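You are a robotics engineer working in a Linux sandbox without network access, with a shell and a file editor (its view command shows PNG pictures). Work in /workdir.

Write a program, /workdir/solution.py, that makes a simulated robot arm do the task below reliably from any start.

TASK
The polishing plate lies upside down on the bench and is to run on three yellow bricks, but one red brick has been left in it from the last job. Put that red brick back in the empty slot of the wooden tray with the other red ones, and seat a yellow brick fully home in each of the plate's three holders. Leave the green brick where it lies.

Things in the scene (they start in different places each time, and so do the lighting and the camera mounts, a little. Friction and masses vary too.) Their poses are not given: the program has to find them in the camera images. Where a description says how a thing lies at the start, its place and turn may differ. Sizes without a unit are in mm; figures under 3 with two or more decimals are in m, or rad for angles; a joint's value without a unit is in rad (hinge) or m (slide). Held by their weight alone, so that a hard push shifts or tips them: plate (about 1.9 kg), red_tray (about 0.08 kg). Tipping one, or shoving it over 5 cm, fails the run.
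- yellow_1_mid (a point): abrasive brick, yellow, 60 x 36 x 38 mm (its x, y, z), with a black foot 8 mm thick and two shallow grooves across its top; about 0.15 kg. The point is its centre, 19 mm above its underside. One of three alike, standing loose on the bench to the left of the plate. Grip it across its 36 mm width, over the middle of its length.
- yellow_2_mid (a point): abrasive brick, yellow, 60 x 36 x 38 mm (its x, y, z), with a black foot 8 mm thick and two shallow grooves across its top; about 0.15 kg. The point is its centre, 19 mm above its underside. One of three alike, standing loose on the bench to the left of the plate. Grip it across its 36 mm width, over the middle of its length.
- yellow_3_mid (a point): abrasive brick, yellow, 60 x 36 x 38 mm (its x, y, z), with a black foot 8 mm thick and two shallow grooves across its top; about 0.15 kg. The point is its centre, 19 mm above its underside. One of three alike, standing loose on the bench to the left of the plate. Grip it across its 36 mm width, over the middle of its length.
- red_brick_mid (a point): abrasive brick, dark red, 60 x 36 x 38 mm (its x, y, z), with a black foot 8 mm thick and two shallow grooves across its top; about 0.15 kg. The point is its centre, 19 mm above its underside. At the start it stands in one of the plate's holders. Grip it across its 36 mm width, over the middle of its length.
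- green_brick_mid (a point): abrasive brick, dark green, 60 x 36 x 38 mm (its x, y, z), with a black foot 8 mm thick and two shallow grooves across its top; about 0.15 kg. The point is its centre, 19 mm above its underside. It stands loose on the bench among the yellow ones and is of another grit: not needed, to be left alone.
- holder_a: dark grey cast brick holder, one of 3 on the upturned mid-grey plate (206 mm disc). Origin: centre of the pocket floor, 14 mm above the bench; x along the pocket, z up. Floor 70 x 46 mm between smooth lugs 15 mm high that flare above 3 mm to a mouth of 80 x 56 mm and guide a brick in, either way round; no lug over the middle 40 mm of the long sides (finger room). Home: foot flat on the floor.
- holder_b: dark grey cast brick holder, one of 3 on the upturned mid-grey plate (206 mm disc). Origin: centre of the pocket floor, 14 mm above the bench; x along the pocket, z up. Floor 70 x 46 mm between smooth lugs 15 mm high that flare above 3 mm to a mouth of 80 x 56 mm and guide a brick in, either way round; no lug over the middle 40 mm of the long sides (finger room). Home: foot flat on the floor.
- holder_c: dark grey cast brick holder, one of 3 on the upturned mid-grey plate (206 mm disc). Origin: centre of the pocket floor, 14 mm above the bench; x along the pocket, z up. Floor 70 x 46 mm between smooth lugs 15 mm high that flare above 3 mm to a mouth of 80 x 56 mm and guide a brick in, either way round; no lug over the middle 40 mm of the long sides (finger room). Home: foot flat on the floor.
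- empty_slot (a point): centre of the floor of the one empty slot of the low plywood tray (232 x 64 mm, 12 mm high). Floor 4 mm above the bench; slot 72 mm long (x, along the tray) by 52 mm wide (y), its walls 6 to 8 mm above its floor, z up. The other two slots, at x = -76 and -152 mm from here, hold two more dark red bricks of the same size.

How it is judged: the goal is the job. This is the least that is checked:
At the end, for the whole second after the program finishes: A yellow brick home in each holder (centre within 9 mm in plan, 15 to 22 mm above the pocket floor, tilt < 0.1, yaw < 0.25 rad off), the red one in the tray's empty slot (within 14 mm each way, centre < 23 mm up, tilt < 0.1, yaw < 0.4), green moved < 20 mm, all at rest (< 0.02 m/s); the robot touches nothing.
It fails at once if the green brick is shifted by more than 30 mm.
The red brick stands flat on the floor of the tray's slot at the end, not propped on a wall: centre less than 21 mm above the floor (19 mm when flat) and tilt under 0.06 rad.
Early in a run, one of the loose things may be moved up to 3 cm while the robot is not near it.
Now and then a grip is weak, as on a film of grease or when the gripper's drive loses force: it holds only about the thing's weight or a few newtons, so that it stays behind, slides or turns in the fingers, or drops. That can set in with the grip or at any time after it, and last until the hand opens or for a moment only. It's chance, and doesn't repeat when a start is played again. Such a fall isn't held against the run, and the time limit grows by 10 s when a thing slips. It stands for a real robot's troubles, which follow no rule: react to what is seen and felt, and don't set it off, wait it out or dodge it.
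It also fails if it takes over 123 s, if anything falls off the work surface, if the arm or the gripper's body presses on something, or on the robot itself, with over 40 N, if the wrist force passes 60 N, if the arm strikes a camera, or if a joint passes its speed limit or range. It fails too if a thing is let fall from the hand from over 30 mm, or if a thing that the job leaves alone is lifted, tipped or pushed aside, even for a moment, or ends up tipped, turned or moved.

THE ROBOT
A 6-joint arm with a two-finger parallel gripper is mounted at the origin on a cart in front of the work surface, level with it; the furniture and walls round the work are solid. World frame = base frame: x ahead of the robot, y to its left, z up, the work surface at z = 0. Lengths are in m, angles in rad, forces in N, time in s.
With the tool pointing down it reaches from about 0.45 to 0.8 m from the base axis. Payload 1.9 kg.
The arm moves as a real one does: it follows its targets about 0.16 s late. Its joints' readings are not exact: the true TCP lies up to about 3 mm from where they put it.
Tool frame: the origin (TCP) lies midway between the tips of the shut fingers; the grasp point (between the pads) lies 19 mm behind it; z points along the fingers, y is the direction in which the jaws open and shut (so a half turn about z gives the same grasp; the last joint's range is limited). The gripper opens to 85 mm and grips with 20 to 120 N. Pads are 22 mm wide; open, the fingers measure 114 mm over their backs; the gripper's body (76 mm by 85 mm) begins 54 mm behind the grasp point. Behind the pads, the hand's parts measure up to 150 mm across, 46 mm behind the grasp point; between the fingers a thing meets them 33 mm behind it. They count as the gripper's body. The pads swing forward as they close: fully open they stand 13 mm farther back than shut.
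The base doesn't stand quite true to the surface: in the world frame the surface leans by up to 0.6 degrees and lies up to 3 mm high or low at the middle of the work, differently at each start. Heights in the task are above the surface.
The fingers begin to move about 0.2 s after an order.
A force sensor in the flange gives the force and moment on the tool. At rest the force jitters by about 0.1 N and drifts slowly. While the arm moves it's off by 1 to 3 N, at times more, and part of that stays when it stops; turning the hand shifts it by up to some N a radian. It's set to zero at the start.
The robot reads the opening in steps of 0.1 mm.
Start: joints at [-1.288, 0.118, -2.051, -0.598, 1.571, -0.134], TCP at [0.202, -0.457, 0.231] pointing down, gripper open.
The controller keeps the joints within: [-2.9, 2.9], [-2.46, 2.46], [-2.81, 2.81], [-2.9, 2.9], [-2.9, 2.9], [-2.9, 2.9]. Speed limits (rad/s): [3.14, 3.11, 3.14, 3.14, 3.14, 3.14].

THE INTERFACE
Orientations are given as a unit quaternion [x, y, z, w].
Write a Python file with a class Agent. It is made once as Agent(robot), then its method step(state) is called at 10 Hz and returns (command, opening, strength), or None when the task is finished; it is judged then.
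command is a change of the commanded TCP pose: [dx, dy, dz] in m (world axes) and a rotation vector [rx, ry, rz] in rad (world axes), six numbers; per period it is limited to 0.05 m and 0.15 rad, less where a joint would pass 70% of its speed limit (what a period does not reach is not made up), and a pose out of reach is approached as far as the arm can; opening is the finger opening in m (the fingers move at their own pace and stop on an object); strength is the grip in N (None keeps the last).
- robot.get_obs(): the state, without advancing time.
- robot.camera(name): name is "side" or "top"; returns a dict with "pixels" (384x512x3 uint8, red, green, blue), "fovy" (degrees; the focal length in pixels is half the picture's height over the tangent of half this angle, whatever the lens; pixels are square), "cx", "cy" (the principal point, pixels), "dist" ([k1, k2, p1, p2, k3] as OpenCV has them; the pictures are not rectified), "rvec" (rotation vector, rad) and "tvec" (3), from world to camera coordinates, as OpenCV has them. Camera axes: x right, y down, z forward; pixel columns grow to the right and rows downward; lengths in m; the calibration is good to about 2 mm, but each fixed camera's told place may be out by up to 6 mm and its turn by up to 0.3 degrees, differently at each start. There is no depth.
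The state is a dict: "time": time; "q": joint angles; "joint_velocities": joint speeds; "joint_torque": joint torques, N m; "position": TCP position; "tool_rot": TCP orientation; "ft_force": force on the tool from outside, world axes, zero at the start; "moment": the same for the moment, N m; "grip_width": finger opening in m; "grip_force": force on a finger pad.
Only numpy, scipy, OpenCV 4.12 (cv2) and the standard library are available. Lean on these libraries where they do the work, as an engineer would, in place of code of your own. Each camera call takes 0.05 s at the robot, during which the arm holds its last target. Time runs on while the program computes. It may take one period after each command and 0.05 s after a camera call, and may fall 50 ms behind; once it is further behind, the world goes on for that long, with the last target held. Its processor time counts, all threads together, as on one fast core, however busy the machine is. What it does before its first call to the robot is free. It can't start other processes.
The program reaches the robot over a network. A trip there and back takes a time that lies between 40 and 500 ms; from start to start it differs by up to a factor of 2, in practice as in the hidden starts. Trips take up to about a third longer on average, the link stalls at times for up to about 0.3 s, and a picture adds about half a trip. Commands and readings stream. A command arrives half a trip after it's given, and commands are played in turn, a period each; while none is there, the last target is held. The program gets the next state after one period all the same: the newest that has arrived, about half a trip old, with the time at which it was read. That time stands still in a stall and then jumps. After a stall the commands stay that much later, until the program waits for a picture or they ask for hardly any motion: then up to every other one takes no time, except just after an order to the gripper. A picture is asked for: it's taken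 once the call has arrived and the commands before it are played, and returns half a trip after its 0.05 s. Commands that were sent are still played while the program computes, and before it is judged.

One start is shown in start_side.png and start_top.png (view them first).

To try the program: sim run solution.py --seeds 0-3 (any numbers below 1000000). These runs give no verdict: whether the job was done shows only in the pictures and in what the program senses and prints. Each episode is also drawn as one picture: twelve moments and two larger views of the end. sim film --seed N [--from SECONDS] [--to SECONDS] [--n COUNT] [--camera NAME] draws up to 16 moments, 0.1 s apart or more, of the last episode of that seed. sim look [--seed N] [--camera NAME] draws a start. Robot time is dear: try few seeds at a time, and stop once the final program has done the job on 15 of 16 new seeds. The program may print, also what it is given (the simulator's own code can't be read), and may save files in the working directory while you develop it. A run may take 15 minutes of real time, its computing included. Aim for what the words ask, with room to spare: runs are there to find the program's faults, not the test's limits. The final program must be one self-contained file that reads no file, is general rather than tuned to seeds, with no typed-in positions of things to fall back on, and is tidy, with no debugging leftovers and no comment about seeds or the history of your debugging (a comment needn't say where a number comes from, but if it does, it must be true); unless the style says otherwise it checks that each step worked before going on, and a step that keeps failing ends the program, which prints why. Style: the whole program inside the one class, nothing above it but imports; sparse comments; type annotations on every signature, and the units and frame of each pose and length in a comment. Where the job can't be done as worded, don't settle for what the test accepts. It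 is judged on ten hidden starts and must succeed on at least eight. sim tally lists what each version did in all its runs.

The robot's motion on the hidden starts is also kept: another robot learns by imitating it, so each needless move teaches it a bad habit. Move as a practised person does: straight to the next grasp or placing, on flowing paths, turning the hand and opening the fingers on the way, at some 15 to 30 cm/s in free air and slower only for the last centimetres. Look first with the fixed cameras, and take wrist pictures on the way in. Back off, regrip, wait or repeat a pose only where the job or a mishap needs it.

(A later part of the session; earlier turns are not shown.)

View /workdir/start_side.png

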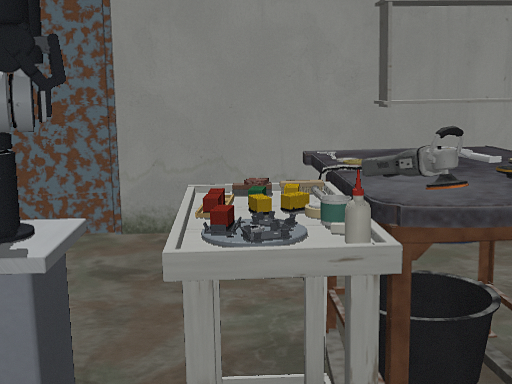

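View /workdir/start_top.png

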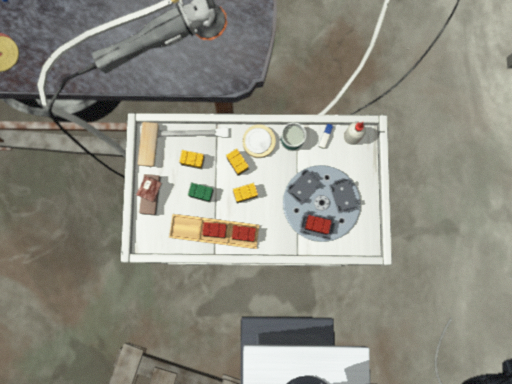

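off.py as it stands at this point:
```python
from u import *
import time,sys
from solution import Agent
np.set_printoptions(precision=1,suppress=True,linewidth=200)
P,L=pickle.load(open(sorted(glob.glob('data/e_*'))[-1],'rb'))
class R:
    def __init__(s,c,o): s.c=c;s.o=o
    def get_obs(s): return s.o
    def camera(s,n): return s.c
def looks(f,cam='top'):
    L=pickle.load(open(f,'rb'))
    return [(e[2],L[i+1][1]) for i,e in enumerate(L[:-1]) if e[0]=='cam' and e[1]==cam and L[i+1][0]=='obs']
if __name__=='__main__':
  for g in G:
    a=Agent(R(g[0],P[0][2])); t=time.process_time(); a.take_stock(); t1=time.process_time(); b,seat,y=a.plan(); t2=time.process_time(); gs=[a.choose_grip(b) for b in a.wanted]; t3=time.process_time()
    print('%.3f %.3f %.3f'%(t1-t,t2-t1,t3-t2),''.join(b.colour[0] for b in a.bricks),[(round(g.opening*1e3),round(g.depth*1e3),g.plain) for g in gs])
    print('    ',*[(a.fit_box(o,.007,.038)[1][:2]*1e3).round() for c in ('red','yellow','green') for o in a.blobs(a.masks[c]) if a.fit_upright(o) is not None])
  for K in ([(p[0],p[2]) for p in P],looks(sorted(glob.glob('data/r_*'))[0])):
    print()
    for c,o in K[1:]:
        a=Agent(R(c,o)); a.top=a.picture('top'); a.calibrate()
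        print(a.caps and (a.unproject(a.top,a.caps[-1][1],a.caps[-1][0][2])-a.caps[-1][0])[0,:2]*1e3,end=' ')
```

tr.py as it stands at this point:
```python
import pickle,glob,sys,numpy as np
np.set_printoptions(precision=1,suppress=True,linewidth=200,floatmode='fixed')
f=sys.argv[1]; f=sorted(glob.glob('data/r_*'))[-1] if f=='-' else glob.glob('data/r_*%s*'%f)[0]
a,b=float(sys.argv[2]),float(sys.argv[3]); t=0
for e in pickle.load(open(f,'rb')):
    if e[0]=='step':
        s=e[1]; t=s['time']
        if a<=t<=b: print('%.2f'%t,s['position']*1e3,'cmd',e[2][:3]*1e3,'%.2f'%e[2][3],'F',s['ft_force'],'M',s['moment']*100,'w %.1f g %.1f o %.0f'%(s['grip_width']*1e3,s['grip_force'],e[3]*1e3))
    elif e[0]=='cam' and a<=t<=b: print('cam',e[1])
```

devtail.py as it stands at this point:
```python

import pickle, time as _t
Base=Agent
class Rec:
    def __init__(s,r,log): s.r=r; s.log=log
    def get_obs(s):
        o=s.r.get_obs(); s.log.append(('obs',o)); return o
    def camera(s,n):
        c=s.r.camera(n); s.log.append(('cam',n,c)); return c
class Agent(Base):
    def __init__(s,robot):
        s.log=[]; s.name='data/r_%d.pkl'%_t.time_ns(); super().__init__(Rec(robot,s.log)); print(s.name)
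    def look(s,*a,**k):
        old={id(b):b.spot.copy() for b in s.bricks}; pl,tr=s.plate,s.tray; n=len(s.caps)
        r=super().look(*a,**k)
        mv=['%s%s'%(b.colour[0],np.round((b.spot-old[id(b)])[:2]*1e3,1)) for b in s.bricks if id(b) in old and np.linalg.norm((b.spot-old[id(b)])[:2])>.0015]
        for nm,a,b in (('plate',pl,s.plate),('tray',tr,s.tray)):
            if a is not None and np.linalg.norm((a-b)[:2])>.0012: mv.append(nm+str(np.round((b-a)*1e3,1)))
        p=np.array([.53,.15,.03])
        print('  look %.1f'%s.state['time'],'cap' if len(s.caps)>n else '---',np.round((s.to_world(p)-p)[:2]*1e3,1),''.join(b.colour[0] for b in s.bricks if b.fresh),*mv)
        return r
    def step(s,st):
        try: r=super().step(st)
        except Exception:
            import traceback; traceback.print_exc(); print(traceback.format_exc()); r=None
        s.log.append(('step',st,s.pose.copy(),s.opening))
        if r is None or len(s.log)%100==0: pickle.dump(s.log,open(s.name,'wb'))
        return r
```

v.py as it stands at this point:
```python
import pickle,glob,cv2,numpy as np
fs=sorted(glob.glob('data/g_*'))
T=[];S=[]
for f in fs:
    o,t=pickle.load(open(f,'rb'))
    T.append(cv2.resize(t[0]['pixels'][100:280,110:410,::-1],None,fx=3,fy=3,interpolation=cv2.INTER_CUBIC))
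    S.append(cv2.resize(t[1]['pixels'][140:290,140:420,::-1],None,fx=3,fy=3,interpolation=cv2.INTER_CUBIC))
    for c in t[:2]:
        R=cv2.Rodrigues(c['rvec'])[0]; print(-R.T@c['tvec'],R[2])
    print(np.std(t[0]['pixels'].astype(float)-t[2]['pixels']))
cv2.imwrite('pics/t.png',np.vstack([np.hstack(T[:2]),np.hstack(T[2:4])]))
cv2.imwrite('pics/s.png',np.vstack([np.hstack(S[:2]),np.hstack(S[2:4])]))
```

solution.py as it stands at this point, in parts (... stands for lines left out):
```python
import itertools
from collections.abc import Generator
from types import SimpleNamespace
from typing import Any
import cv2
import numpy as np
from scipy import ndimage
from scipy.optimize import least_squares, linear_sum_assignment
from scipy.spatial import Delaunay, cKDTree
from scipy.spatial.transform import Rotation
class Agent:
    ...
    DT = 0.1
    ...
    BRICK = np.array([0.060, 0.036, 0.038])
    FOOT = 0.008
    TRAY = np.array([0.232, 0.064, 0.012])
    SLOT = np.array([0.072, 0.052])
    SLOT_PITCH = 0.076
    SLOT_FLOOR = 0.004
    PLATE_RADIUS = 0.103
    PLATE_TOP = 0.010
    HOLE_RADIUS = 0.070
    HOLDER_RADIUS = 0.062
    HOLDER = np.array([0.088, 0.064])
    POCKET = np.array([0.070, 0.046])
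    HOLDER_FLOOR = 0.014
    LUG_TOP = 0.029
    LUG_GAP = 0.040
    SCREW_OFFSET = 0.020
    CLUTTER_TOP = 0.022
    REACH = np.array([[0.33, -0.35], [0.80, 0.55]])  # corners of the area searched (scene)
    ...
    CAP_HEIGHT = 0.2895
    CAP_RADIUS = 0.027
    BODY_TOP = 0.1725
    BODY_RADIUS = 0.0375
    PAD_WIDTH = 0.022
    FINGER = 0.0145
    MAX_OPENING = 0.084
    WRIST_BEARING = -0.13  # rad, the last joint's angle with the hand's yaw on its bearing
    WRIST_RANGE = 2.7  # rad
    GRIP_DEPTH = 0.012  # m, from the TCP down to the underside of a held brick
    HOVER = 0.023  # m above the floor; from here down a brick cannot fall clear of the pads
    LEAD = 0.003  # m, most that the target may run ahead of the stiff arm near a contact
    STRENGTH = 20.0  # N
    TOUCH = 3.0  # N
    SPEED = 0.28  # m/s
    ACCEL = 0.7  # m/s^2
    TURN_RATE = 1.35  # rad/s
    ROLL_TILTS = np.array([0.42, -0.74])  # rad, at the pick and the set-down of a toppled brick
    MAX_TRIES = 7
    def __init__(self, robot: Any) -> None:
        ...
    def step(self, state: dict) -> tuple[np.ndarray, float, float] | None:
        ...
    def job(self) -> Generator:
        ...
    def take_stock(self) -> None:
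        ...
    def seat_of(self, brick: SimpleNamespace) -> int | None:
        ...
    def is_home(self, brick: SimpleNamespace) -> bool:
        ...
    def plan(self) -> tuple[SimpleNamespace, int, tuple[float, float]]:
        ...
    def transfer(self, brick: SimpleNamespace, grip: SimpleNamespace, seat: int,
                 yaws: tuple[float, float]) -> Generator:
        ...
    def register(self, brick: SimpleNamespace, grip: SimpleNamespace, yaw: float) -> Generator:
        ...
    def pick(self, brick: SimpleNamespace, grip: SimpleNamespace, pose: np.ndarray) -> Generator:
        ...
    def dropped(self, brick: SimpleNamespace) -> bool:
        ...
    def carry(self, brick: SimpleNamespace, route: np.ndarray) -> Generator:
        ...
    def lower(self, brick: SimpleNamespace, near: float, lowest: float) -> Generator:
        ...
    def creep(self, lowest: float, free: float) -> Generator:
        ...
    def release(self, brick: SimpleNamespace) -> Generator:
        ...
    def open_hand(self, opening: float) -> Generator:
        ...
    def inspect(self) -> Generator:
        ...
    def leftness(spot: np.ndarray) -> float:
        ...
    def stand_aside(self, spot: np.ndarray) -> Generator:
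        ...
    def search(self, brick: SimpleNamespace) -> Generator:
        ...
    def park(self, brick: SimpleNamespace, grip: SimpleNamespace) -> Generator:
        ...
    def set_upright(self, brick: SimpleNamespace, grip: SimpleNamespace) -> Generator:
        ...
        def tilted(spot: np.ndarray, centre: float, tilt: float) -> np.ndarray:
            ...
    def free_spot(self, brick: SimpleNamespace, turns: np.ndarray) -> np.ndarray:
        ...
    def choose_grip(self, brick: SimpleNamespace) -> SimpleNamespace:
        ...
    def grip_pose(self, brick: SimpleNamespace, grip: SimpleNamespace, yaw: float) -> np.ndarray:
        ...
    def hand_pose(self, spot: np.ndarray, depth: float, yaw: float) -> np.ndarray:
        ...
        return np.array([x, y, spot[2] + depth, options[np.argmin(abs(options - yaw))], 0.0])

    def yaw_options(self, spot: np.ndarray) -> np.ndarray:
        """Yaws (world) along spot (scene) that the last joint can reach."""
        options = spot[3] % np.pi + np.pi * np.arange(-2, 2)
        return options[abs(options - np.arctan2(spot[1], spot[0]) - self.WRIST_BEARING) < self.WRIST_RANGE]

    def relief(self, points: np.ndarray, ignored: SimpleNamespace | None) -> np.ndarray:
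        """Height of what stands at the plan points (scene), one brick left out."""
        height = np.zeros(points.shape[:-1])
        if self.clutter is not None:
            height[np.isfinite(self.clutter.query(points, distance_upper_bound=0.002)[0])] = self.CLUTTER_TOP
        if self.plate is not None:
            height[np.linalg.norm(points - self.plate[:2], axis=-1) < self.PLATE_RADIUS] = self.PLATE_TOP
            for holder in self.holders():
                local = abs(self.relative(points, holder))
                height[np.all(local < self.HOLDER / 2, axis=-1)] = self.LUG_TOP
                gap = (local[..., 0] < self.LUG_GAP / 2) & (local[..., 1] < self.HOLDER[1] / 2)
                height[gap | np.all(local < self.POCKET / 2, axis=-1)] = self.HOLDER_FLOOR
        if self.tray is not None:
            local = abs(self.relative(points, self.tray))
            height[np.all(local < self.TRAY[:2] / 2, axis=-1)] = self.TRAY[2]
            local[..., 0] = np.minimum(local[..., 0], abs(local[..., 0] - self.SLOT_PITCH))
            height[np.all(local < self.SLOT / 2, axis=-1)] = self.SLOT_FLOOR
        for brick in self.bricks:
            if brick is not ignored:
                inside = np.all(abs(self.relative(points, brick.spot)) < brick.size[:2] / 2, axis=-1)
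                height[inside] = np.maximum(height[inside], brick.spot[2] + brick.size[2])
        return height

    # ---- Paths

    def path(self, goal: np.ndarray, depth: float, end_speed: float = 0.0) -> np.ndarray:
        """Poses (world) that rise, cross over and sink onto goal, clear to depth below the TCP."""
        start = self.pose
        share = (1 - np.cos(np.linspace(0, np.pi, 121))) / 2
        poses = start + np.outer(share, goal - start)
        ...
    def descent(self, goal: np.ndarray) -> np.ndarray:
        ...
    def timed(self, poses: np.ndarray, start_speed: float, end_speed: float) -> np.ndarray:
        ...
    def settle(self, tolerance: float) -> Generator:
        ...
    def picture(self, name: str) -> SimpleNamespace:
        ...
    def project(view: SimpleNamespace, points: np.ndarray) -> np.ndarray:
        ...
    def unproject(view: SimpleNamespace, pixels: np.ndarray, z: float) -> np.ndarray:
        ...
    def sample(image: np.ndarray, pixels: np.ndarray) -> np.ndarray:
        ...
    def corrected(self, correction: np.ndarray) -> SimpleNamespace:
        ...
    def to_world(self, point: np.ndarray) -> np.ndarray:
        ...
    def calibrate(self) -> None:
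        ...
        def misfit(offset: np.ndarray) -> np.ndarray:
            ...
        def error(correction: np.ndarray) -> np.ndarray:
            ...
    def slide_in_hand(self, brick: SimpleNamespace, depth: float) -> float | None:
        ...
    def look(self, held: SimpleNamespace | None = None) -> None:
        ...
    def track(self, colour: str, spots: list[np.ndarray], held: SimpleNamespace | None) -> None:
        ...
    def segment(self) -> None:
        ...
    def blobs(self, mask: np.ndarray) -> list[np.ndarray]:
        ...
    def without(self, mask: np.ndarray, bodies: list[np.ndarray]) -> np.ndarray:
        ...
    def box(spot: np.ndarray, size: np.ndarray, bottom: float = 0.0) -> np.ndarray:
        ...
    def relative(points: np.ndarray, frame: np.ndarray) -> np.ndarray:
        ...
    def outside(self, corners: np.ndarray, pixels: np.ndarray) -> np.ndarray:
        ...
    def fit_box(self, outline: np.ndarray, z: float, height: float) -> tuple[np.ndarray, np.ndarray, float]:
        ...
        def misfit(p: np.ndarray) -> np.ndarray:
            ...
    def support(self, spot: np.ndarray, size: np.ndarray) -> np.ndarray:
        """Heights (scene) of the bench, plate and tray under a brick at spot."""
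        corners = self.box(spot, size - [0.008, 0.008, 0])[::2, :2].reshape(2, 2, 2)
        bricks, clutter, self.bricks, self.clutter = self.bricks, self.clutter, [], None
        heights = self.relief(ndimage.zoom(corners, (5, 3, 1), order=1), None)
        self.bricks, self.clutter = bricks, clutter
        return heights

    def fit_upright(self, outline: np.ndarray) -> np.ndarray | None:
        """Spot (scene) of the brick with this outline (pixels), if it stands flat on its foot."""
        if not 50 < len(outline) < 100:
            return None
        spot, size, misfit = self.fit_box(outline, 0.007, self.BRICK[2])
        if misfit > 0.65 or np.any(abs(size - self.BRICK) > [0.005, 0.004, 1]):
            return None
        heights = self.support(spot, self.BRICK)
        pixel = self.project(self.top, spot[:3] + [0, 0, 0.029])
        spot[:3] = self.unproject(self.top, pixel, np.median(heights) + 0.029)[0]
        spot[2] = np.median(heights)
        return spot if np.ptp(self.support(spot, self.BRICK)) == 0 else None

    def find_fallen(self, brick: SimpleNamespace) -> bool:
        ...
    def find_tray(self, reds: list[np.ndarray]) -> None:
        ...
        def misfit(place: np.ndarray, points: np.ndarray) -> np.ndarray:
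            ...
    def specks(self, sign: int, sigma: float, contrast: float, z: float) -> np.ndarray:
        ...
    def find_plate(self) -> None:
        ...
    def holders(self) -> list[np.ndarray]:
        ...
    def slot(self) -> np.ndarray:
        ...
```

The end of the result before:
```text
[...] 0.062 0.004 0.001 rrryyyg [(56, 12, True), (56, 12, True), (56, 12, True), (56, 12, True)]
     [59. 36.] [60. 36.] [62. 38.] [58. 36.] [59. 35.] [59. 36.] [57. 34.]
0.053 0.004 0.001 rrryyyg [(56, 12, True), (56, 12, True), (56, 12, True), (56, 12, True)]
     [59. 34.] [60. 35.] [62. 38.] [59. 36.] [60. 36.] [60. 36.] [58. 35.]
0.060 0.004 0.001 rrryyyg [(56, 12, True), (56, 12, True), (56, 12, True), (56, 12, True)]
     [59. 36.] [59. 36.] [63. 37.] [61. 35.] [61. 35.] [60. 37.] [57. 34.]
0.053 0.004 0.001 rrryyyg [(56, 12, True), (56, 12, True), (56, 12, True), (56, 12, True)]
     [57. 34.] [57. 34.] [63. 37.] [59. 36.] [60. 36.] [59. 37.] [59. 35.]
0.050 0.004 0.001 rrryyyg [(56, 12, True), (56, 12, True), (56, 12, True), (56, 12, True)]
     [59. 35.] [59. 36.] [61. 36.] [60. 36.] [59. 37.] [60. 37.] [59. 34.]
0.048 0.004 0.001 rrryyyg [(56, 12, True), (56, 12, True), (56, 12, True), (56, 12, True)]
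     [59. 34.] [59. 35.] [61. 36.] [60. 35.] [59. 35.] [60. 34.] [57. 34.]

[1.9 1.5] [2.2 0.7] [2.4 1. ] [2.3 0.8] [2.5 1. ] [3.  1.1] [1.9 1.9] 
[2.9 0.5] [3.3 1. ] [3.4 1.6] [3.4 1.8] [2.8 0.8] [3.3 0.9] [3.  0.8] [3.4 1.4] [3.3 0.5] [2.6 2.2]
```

```bash
cd /workdir; python3 - <<'E'
s=open('solution.py').read()
a=s.index("    def relief("); b=s.index("    # ---- Paths")
s=s[:a]+'''    def ground(self, points: np.ndarray) -> np.ndarray:
        """Height of the bench, plate or tray at the plan points (scene)."""
        height = np.zeros(points.shape[:-1])
        if self.plate is not None:
            height[np.linalg.norm(points - self.plate[:2], axis=-1) < self.PLATE_RADIUS] = self.PLATE_TOP
            for holder in self.holders():
                local = abs(self.relative(points, holder))
                height[np.all(local < self.HOLDER / 2, axis=-1)] = self.LUG_TOP
                gap = (local[..., 0] < self.LUG_GAP / 2) & (local[..., 1] < self.HOLDER[1] / 2)
                height[gap | np.all(local < self.POCKET / 2, axis=-1)] = self.HOLDER_FLOOR
        if self.tray is not None:
            local = abs(self.relative(points, self.tray))
            height[np.all(local < self.TRAY[:2] / 2, axis=-1)] = self.TRAY[2]
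            local[..., 0] = np.minimum(local[..., 0], abs(local[..., 0] - self.SLOT_PITCH))
            height[np.all(local < self.SLOT / 2, axis=-1)] = self.SLOT_FLOOR
        return height

    def relief(self, points: np.ndarray, ignored: SimpleNamespace | None) -> np.ndarray:
        """Height of all that stands at the plan points (scene), one brick left out."""
        cluttered = np.isfinite(self.clutter.query(points, distance_upper_bound=0.002)[0])
        height = np.maximum(self.ground(points), cluttered * self.CLUTTER_TOP)
        for brick in self.bricks:
            if brick is not ignored:
                inside = np.all(abs(self.relative(points, brick.spot)) < brick.size[:2] / 2, axis=-1)
                height = np.maximum(height, inside * (brick.spot[2] + brick.size[2]))
        return height

'''+s[b:]
s=s.replace('''        bricks, clutter, self.bricks, self.clutter = self.bricks, self.clutter, [], None
        heights = self.relief(ndimage.zoom(corners, (5, 3, 1), order=1), None)
        self.bricks, self.clutter = bricks, clutter
        return heights
''','''        return self.ground(ndimage.zoom(corners, (5, 3, 1), order=1))
''')
s=s.replace("if misfit > 0.65 or np.any(abs(size - self.BRICK) > [0.005, 0.004, 1]):","if misfit > 0.7 or not (0.054 < size[0] < 0.067 and 0.032 < size[1] < 0.041):")
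open('solution.py','w').write(s)
s=open('devtail.py').read()
s=s.replace("    def step(","""    def slide_in_hand(s,b,d):
        r=super().slide_in_hand(b,d); print('  slide',r and round(r*1e3,1)); return r
    def release(s,b):
        print('  release z %.1f'%((s.pose[2]-b.spot[2]-.012)*1e3),'F %.1f'%s.state['ft_force'][2]); yield from super().release(b)
    def step(""").replace("        mv=[","        mv=[").replace("        if r is None or","""        if r is None:
            for b in s.wanted:
                k=s.seat_of(b)
                if k is not None: h=s.slot() if b.colour=='red' else s.holders()[k]; print('  end',b.colour,np.round(s.relative(b.spot,h)*1e3,1),round(np.sin(2*(b.spot[3]-h[3]))/2,3),b.checked)
        if r is None or""")
open('devtail.py','w').write(s)
E
cat solution.py devtail.py > dev.py; sim run dev.py --seeds 0-3
```

```text
seed 0: ran (35.52 s, 0.45 s of it while the program computed)
  peaks (forces smoothed over 0.04 s; joint_speed as a share of its limit): {'wrist_N': 25.3, 'joint_speed': 0.36}
  printed:
    data/r_1799224293123847746.pkl
      look 0.1 --- [ 0. -0.] rrryyyg
      look 3.2 cap [-2.8  0.2] rryyyg
      look 4.3 cap [-3.2 -0.1] rryyyg y[ 9.5 13.2]
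      slide 3.5
      release z 3.1 F 9.1
      look 8.9 cap [-3.5 -1. ] rryyyg
      look 11.3 cap [-3.3 -1. ] rry
      slide -3.5
      release z 0.2 F 9.3
      look 15.5 cap [-3.2 -1.1] rrryyg
      look 18.3 cap [-3.3 -1. ] ryyg y[-1.7 -0. ]
      slide 11.5
      release z -0.7 F 7.7
      look 25.0 cap [-3.2 -1.2] rrryyg
      look 27.7 cap [-3.2 -1.2] rrryy y[0.9 1.7]
      slide -1.0
      release z 0.6 F 12.5
      look 32.2 cap [-3.3 -1.2] rrryyg
      look 34.1 cap [-3.6 -1.6] rrryyyg
    Done: the red brick is in the tray and the three yellow ones are home.
      end red [ 0.5 -0.2] -0.002 True
      end yellow [1.8 1. ] -0.007 True
      end yellow [2.  0.6] 0.025 True
      end yellow [-0.3 -0.5] 0.022 True
seed 1: ran (31.7 s, 0.42 s of it while the program computed)
  peaks (forces smoothed over 0.04 s; joint_speed as a share of its limit): {'wrist_N': 16.69, 'joint_speed': 0.32}
  printed:
    data/r_1799224293048975854.pkl
      look 0.1 --- [0. 0.] rrryyyg
      look 3.4 cap [ 5.3 -6.2] rryyyg
      look 4.5 cap [ 5.1 -7. ] rryyyg y[ -8.8 -18.4]
      slide 3.5
      release z 1.2 F 9.6
      look 9.2 cap [ 5.1 -7.2] rryyyg
      look 11.7 cap [ 5.3 -7.5] rryg r[-0.8 -2.2] tray[ 0.2 -2.2  2.2]
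      slide 3.0
      release z 2.9 F 11.7
      look 15.5 cap [ 5.3 -7.4] rrryyg
      look 18.1 cap [ 5.3 -7.4] rryyg
      slide 1.5
      release z 1.0 F 8.8
      look 21.6 cap [ 5.3 -7.5] rrryg
      look 24.2 cap [ 5.3 -7.4] rryy y[ 1.7 -0. ]
      slide 0.5
      release z 1.5 F 12.2
      look 28.6 cap [ 5.3 -7.6] rrryyg
      look 30.3 cap [ 5.1 -8.1] rrryyyg y[1.5 2.2]
    Done: the red brick is in the tray and the three yellow ones are home.
      end red [-2.3  0.8] 0.007 True
      end yellow [1.9 1.9] -0.012 True
      end yellow [-1.  -1.2] 0.016 True
      end yellow [-0.3 -0.8] 0.013 True
seed 2: ran (34.9 s, 0.58 s of it while the program computed)
  peaks (forces smoothed over 0.04 s; joint_speed as a share of its limit): {'wrist_N': 19.24, 'joint_speed': 0.4}
  printed:
    data/r_1799224293102131954.pkl
      look 0.2 --- [0. 0.] rrryyyg
      look 3.1 cap [-3.4 -0.7] rryyyg y[ 9.6 28.7]
      look 4.2 cap [-3.8 -1.2] rryyyg
      slide 7.5
      release z 4.2 F 5.3
      look 9.3 --- [-3.8 -1.2] rryyyg
      look 11.7 cap [-3.5 -2. ] ry tray[ 0.3 -1.4  2.4]
      slide -1.0
      release z -0.8 F 9.7
      look 16.5 cap [-3.8 -2. ] rrryyg
      look 19.4 cap [-3.8 -2.1] rrrg
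      slide 2.0
      release z -0.7 F 11.9
      look 23.7 cap [-3.7 -2.1] rrryg y[-55.  -70.2] y[-6.8  8.1] plate[ -8.2 -45.  885.2]
      look 26.1 cap [-3.9 -2.1] rrryyg y[57.2 71. ] y[ 5.5 -6.9] plate[   7.8   45.5 -876.5]
      slide 2.0
      release z -0.1 F 15.9
      look 31.6 cap [-3.9 -2.1] rrryyg
      look 33.5 cap [-4.2 -2.4] rrryyyg
    Done: the red brick is in the tray and the three yellow ones are home.
      end red [-0.7  0.6] 0.002 True
      end yellow [-0.1 -0. ] 0.019 True
      end yellow [-2.5 -0.5] 0.019 True
      end yellow [0.4 1.8] 0.007 True
seed 3: ran (34.79 s, 0.47 s of it while the program computed)
  peaks (forces smoothed over 0.04 s; joint_speed as a share of its limit): {'wrist_N': 17.2, 'joint_speed': 0.32}
  printed:
    data/r_1799224293169596114.pkl
      look 0.1 --- [-0.  0.] rrryyyg
      look 3.3 cap [-0.2  3.4] rryyyg
      look 4.4 cap [-0.4  3.1] rryyyg y[-20.1   0.4]
      slide 6.5
      release z 1.1 F 7.0
      look 9.7 cap [0.2 3. ] rryyg tray[-0.2  1.3  2.3]
      look 12.1 cap [0.1 2.9] rryy r[-2.4 -2.3] tray[ 0.4 -2.5  1.5]
      slide 3.0
      release z -0.2 F 10.9
      look 16.4 cap [0.1 3.1] rrryyg tray[-0.2  1.2 -3.6]
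      look 19.2 cap [0.2 3.1] ryyg
      slide 3.0
      release z 1.0 F 6.1
      look 23.7 cap [0.2 3. ] rrryg
      look 26.8 cap [0.3 3. ] ryyg y[-1.1  1.6]
      slide -1.7
      release z -1.0 F 9.3
      look 31.6 cap [0.3 2.9] rrryyg
      look 33.4 cap [0.  2.4] rrryyyg y[1.9 0.6]
    Done: the red brick is in the tray and the three yellow ones are home.
      end red [-2.4  2.5] 0.002 True
      end yellow [1.9 0.1] 0.028 True
      end yellow [-1.1 -0.9] 0.009 True
      end yellow [1.9 0.7] -0.009 True
seed 0 drawn, picture: /workdir/pics/film_22_0.png
seed 1 drawn, picture: /workdir/pics/film_22_1.png
seed 2 drawn, picture: /workdir/pics/film_22_2.png
seed 3 drawn, picture: /workdir/pics/film_22_3.png
4 run
```

```bash
cd /workdir; cat > sides.py <<'E'
from off import *
from types import SimpleNamespace as NS
I=[]
for f in sorted(glob.glob('data/r_*'))[-int(sys.argv[1]):]:
    L=pickle.load(open(f,'rb')); k=0
    for i,e in enumerate(L):
        if e[0]=='step': pose=e[2]
        if e[0]=='cam' and e[1]=='side':
            o=L[i+1][1]; a=Agent(R(e[2],o)); a.pose=pose
            r=a.slide_in_hand(NS(colour='red' if pose[1]>.2 else 'yellow'),.012)
            u=proj(e[2],o['position'])[0].round().astype(int)
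            im=e[2]['pixels'][u[1]-32:u[1]+23,u[0]-32:u[0]+32,::-1]
            im=cv2.resize((255*(im/255.)**.7).astype('u1'),None,fx=6,fy=6,interpolation=cv2.INTER_NEAREST)
            cv2.putText(im,'%s z%.0f'%(r and round(r*1e3,1),o['position'][2]*1e3),(3,24),0,.8,(255,255,0),2); I.append(im)
I+=[im*0]*(-len(I)%4)
cv2.imwrite('pics/s.png',np.vstack([np.hstack(I[i:i+4]) for i in range(0,len(I),4)]))
E
python3 sides.py 4; python3 tr.py 169596114 6.3 17.2 | cut -c1-75,100-
```

View /workdir/pics/s.png

View /workdir/pics/film_22_2.png

```text
6.32 [475.5 240.6  91.1] cmd [450.3 319.9  78.4] -1.55 F [-0.5 -0.3 -2.4] M g 20.5 o 0
6.42 [467.6 264.8  90.6] cmd [447.7 327.8  68.4] -1.57 F [ 0.9 -0.1 -2.5] M20.5 o 0
6.51 [460.7 285.7  88.5] cmd [447.7 327.9  57.7] -1.57 F [-0.1 -0.9 -1.1] M g 20.5 o 0
6.62 [452.7 305.8  82.2] cmd [447.7 327.9  49.7] -1.57 F [ 0.2  0.4 -1.3] M20.5 o 0
6.71 [448.5 317.4  74.9] cmd [447.7 327.9  43.7] -1.57 F [-0.3  0.8 -2.0] M20.5 o 0
6.83 [446.7 324.1  63.9] cmd [447.7 327.9  39.0] -1.57 F [-0.2 -0.4 -2.3] M20.5 o 0
cam side
6.91 [446.7 325.6  56.1] cmd [447.7 327.9  33.8] -1.57 F [ 0.6 -0.6 -1.9] M g 20.5 o 0
7.20 [447.4 326.8  40.5] cmd [447.7 327.9  28.9] -1.57 F [ 0.3 -0.6 -2.1] M g 20.5 o 0
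7.32 [448.0 327.4  39.5] cmd [447.7 327.9  26.0] -1.57 F [-0.1 -0.6 -1.6] M g 20.5 o 0
7.42 [448.2 327.6  36.4] cmd [447.7 327.9  25.9] -1.57 F [ 0.1 -0.3 -1.8] M g 20.5 o 0
7.53 [447.7 327.4  31.4] cmd [447.7 327.9  25.8] -1.57 F [ 0.7 -0.7 -2.3] M g 20.5 o 0
7.61 [447.5 327.4  28.9] cmd [447.7 327.9  25.7] -1.57 F [ 0.2 -0.6 -1.7] M g 20.5 o 0
7.71 [447.6 327.4  27.1] cmd [447.7 327.9  24.5] -1.57 F [ 0.2 -0.5 -1.6] M g 20.5 o 0
7.82 [447.8 327.5  26.7] cmd [447.7 327.9  23.7] -1.57 F [ 0.3 -0.6 -1.6] M g 20.5 o 0
7.91 [447.8 327.6  26.6] cmd [447.7 327.9  23.6] -1.57 F [ 0.3 -0.6 -1.7] M g 20.5 o 0
8.01 [447.9 327.6  26.2] cmd [447.7 327.9  23.2] -1.57 F [ 0.2 -0.6 -1.6] M g 20.5 o 0
8.11 [447.8 327.6  25.2] cmd [447.7 327.9  22.2] -1.57 F [ 0.3 -0.7 -1.4] M g 20.5 o 0
8.22 [447.7 327.5  24.3] cmd [447.7 327.9  21.3] -1.57 F [ 0.1 -0.7 -2.0] M g 20.5 o 0
8.32 [447.8 327.5  24.0] cmd [447.7 327.9  21.0] -1.57 F [ 0.1 -0.7 -1.9] M g 20.5 o 0
8.43 [447.8 327.6  23.4] cmd [447.7 327.9  20.4] -1.57 F [ 0.3 -1.0 -1.6] M g 20.5 o 0
8.53 [447.8 327.6  22.5] cmd [447.7 327.9  19.5] -1.57 F [ 0.3 -0.6 -2.0] M g 20.5 o 0
8.62 [447.7 327.5  21.9] cmd [447.7 327.9  18.9] -1.57 F [ 0.0 -0.3 -2.1] M g 20.5 o 0
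8.70 [447.7 327.5  21.4] cmd [447.7 327.9  18.4] -1.57 F [ 0.1 -0.4 -1.9] M g 20.5 o 0
8.82 [447.8 327.6  20.8] cmd [447.7 327.9  17.8] -1.57 F [ 0.3 -0.4 -2.0] M g 20.5 o 0
8.91 [447.8 327.5  20.1] cmd [447.7 327.9  17.1] -1.57 F [ 0.1 -0.5 -2.0] M g 20.5 o 0
9.01 [447.7 327.5  19.4] cmd [447.7 327.9  16.4] -1.57 F [ 0.4 -0.5 -2.0] M g 20.5 o 0
9.12 [447.7 327.6  18.8] cmd [447.7 327.9  15.8] -1.57 F [ 0.3 -0.6 -1.8] M g 20.5 o 0
9.22 [447.7 327.7  18.2] cmd [447.7 327.9  15.2] -1.57 F [-0.1 -0.4 -1.7] M g 20.5 o 0
9.32 [447.7 327.6  17.5] cmd [447.7 327.9  14.5] -1.57 F [-0.0 -0.8 -1.8] M g 20.5 o 0
9.42 [447.9 327.7  17.1] cmd [447.7 327.9  17.1] -1.57 F [-1.5 -1.6  2.2] M5.6 g 21.0 o 50
cam top
9.52 [448.3 328.0  17.0] cmd [447.7 327.9  17.1] -1.57 F [-2.5 -3.2  7.0] M5.6 g 21.5 o 50
9.90 [448.3 328.0  16.6] cmd [447.7 327.9  20.4] -1.57 F [ 0.1 -0.7  0.2] M g 0.0 o 56
10.00 [448.0 327.8  16.4] cmd [447.7 327.9  30.0] -1.57 F [ 0.1 -0.6 -0.2] 6 g 0.0 o 56
10.10 [448.0 327.9  17.4] cmd [447.7 327.9  46.0] -1.57 F [ 0.5 -0.3 -0.5] 6 g 0.0 o 56
10.20 [448.1 327.9  20.4] cmd [450.3 324.1  60.6] -1.58 F [-0.1 -0.7 -0.8] 1 g 0.0 o 56
10.29 [448.6 328.2  26.9] cmd [458.7 312.3  70.6] -1.62 F [ 0.3 -1.4 -0.7] 9 g 0.0 o 56
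10.39 [448.6 328.2  38.0] cmd [471.0 294.8  77.2] -1.68 F [ 0.2  0.3 -1.4] 0 g 0.0 o 56
10.51 [449.4 327.1  54.0] cmd [484.4 275.8  79.9] -1.74 F [-1.0  0.8 -0.0]  0.0 o 56
10.58 [452.5 322.0  62.8] cmd [497.8 256.8  80.0] -1.81 F [ 0.1  0.5 -0.7]  0.0 o 56
10.70 [462.1 306.7  72.4] cmd [511.3 237.7  79.5] -1.87 F [ 0.1 -0.1 -0.5]  0.0 o 56
10.80 [474.4 289.7  77.6] cmd [524.6 218.9  76.6] -1.93 F [-0.7  0.2 -0.2] 0 g 0.0 o 56
10.90 [487.5 271.4  79.7] cmd [535.5 203.4  71.0] -1.99 F [-0.6 -0.9 -0.9] 0 g 0.0 o 56
11.00 [501.3 252.8  81.7] cmd [542.3 193.7  62.8] -2.02 F [ 1.1 -0.9 -0.6]  0.0 o 56
11.08 [513.0 237.5  82.0] cmd [543.3 192.3  48.6] -2.02 F [ 0.1  0.2 -1.1] 0 g 0.0 o 56
11.18 [525.0 220.2  78.3] cmd [543.3 192.3  36.1] -2.02 F [ 1.1  0.3 -0.2] 0 g 0.0 o 56
11.30 [535.0 204.5  69.6] cmd [543.3 192.3  26.7] -2.02 F [ 0.3 -1.8 -0.8] 0 g 0.0 o 56
11.41 [540.5 197.0  57.8] cmd [543.3 192.3  19.7] -2.02 F [ 0.8 -0.8 -0.1] 0 g 0.0 o 56
11.50 [541.4 194.5  45.9] cmd [543.3 192.3  14.5] -2.02 F [ 0.2 -1.1 -0.3] 0 g 0.0 o 56
11.60 [541.7 193.6  34.8] cmd [543.3 192.3  12.0] -2.02 F [ 0.3 -1.2 -0.4] 0 g 0.0 o 56
11.70 [542.3 193.2  26.1] cmd [543.3 192.3  12.0] -2.02 F [ 0.1 -1.1 -0.1] 0 g 0.0 o 56
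11.80 [542.7 192.8  19.5] cmd [543.3 192.3  12.0] -2.02 F [-0.1 -0.9 -0.7] 0 g 0.0 o 0
cam top
11.90 [542.9 192.5  15.2] cmd [543.3 192.3  12.0] -2.02 F [ 0.6 -1.1 -0.3] 0 g 0.0 o 0
12.27 [543.7 192.2  13.1] cmd [543.3 192.3  15.3] -2.02 F [-8.2 -1.2 20.2] 35.6 g 21.0 o 0
12.37 [543.8 192.2  13.2] cmd [543.3 192.3  24.8] -2.02 F [-0.3 -1.0  3.3] 6 g 21.1 o 0
12.46 [543.8 192.2  13.2] cmd [543.3 192.3  40.8] -2.02 F [-0.2 -1.0  3.1] 6 g 21.1 o 0
12.56 [543.5 192.1  14.0] cmd [542.4 190.5  57.2] -2.02 F [ 0.6 -1.0 -2.4] 6 g 20.6 o 0
12.67 [543.6 192.1  22.0] cmd [537.0 179.2  68.3] -2.03 F [ 0.3 -0.8 -2.5] 6 g 20.5 o 0
12.78 [544.9 192.2  38.0] cmd [527.6 159.6  76.3] -2.04 F [ 0.7 -0.8 -2.3] 6 g 20.6 o 0
12.87 [544.6 189.8  52.4] cmd [516.1 135.8  79.8] -2.05 F [ 0.6 -0.4 -1.9] 6 g 20.6 o 0
12.96 [541.3 182.0  64.4] cmd [504.6 111.7  80.0] -2.06 F [ 1.7  0.1 -1.4] 6 g 20.6 o 0
13.07 [532.8 164.8  74.0] cmd [493.0  87.6  80.0] -2.07 F [ 1.1 -0.5 -0.8] 6 g 20.6 o 0
13.17 [522.8 146.1  78.0] cmd [481.4  63.6  80.0] -2.08 F [ 0.3 -0.4 -1.6] 6 g 20.6 o 0
13.26 [514.6 128.2  80.1] cmd [470.7  41.4  78.7] -2.09 F [-0.5 -1.4 -2.4] 6 g 20.6 o 0
13.37 [502.9 103.9  80.5] cmd [462.7  24.6  75.5] -2.09 F [ 1.0 -1.6  0.2] 6 g 20.6 o 0
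13.47 [491.6  80.4  80.5] cmd [456.8  12.5  71.2] -2.10 F [ 1.5 -1.0 -1.4] 6 g 20.6 o 0
13.57 [480.8  57.6  79.9] cmd [452.8   4.2  66.0] -2.10 F [-0.9 -1.6 -3.2] 6 g 20.6 o 0
13.67 [471.3  38.1  77.9] cmd [450.9   0.1  59.7] -2.10 F [-0.1 -1.9 -1.4] 6 g 20.6 o 0
13.76 [464.6  23.8  75.9] cmd [450.7  -0.1  53.7] -2.10 F [-0.4 -2.1 -0.4] 6 g 20.6 o 0
13.86 [459.7  12.2  73.1] cmd [450.7  -0.1  49.0] -2.10 F [-0.1 -2.1 -1.4] 6 g 20.6 o 0
cam side
13.96 [456.0   4.7  67.7] cmd [450.7  -0.1  44.1] -2.10 F [-0.2 -1.4 -0.9] 6 g 20.6 o 0
14.27 [451.4  -0.1  51.2] cmd [450.7  -0.1  39.0] -2.10 F [-0.1 -1.0 -1.9] 6 g 20.6 o 0
14.38 [451.5  -0.2  50.0] cmd [450.7  -0.1  34.9] -2.10 F [ 0.4 -1.1 -1.0] 6 g 20.6 o 0
14.47 [451.7  -0.3  47.1] cmd [450.7  -0.1  32.5] -2.10 F [ 0.4 -1.2 -1.0] 6 g 20.6 o 0
14.58 [451.2  -0.3  41.6] cmd [450.7  -0.1  32.4] -2.10 F [ 0.3 -1.5 -1.1] 6 g 20.6 o 0
14.68 [450.7  -0.2  37.4] cmd [450.7  -0.1  32.3] -2.10 F [ 0.2 -1.5 -1.7] 6 g 20.6 o 0
14.78 [450.6  -0.3  34.4] cmd [450.7  -0.1  31.4] -2.10 F [ 0.3 -1.2 -1.4] 6 g 20.6 o 0
14.87 [450.6  -0.3  33.3] cmd [450.7  -0.1  30.3] -2.10 F [ 0.1 -1.5 -1.4] 6 g 20.6 o 0
14.93 [450.7  -0.3  33.1] cmd [450.7  -0.1  30.1] -2.10 F [ 0.2 -1.3 -1.2] 6 g 20.6 o 0
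14.93 [450.7  -0.3  33.1] cmd [450.7  -0.1  30.0] -2.10 F [ 0.2 -1.3 -1.2] 6 g 20.6 o 0
15.18 [450.8  -0.4  31.6] cmd [450.7  -0.1  28.8] -2.10 F [ 0.5 -1.2 -1.0] 6 g 20.6 o 0
15.27 [450.6  -0.3  30.9] cmd [450.7  -0.1  27.9] -2.10 F [ 0.2 -1.3 -1.1] 6 g 20.6 o 0
15.38 [450.7  -0.3  30.7] cmd [450.7  -0.1  27.7] -2.10 F [ 0.5 -1.1 -1.0] 6 g 20.6 o 0
15.47 [450.7  -0.3  30.1] cmd [450.7  -0.1  27.1] -2.10 F [ 0.4 -1.2 -1.2] 6 g 20.6 o 0
15.57 [450.6  -0.3  29.2] cmd [450.7  -0.1  26.2] -2.10 F [ 0.5 -1.4 -1.3] 6 g 20.6 o 0
15.68 [450.4  -0.3  28.4] cmd [450.7  -0.1  25.4] -2.10 F [ 0.7 -1.0 -1.1] 6 g 20.6 o 0
15.78 [450.5  -0.3  27.9] cmd [450.7  -0.1  24.9] -2.10 F [ 0.8 -1.0 -1.2] 6 g 20.6 o 0
15.88 [450.4  -0.3  27.2] cmd [450.7  -0.1  24.2] -2.10 F [ 0.6 -1.3 -1.2] 6 g 20.6 o 0
15.97 [450.3  -0.3  26.3] cmd [450.7  -0.1  23.3] -2.10 F [ 0.8 -1.5 -1.2] 6 g 20.6 o 0
16.08 [450.5  -0.3  25.8] cmd [450.7  -0.1  25.8] -2.10 F [-0.6 -1.0  2.5] 6 g 21.1 o 50
cam top
16.18 [450.8  -0.3  25.8] cmd [450.7  -0.1  25.8] -2.10 F [-3.0 -1.1 10.9] 6 g 22.0 o 50
16.53 [450.3  -0.3  24.9] cmd [450.7  -0.1  29.3] -2.10 F [ 0.1 -1.2 -0.4] 5 g 0.0 o 56
16.62 [450.1  -0.2  25.0] cmd [450.7  -0.1  39.7] -2.10 F [ 0.2 -1.2 -0.2] 6 g 0.0 o 56
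16.74 [450.1  -0.2  26.0] cmd [450.7  -0.1  56.9] -2.10 F [ 0.3 -1.5 -0.6] 6 g 0.0 o 56
16.83 [450.0  -0.2  28.7] cmd [451.9   5.2  71.6] -2.10 F [ 0.7 -0.6 -1.7] 1 g 0.0 o 56
16.94 [450.0  -0.2  37.6] cmd [455.5  21.7  82.0] -2.08 F [-0.0  0.1 -1.0] 0 g 0.0 o 56
17.02 [450.0  -0.2  48.5] cmd [460.9  46.3  88.4] -2.05 F [ 0.4 -1.4 -0.7] 0 g 0.0 o 56
17.13 [451.7   2.0  64.3] cmd [466.6  72.8  90.0] -2.02 F [ 0.3 -1.9 -1.0] 0 g 0.0 o 56
```

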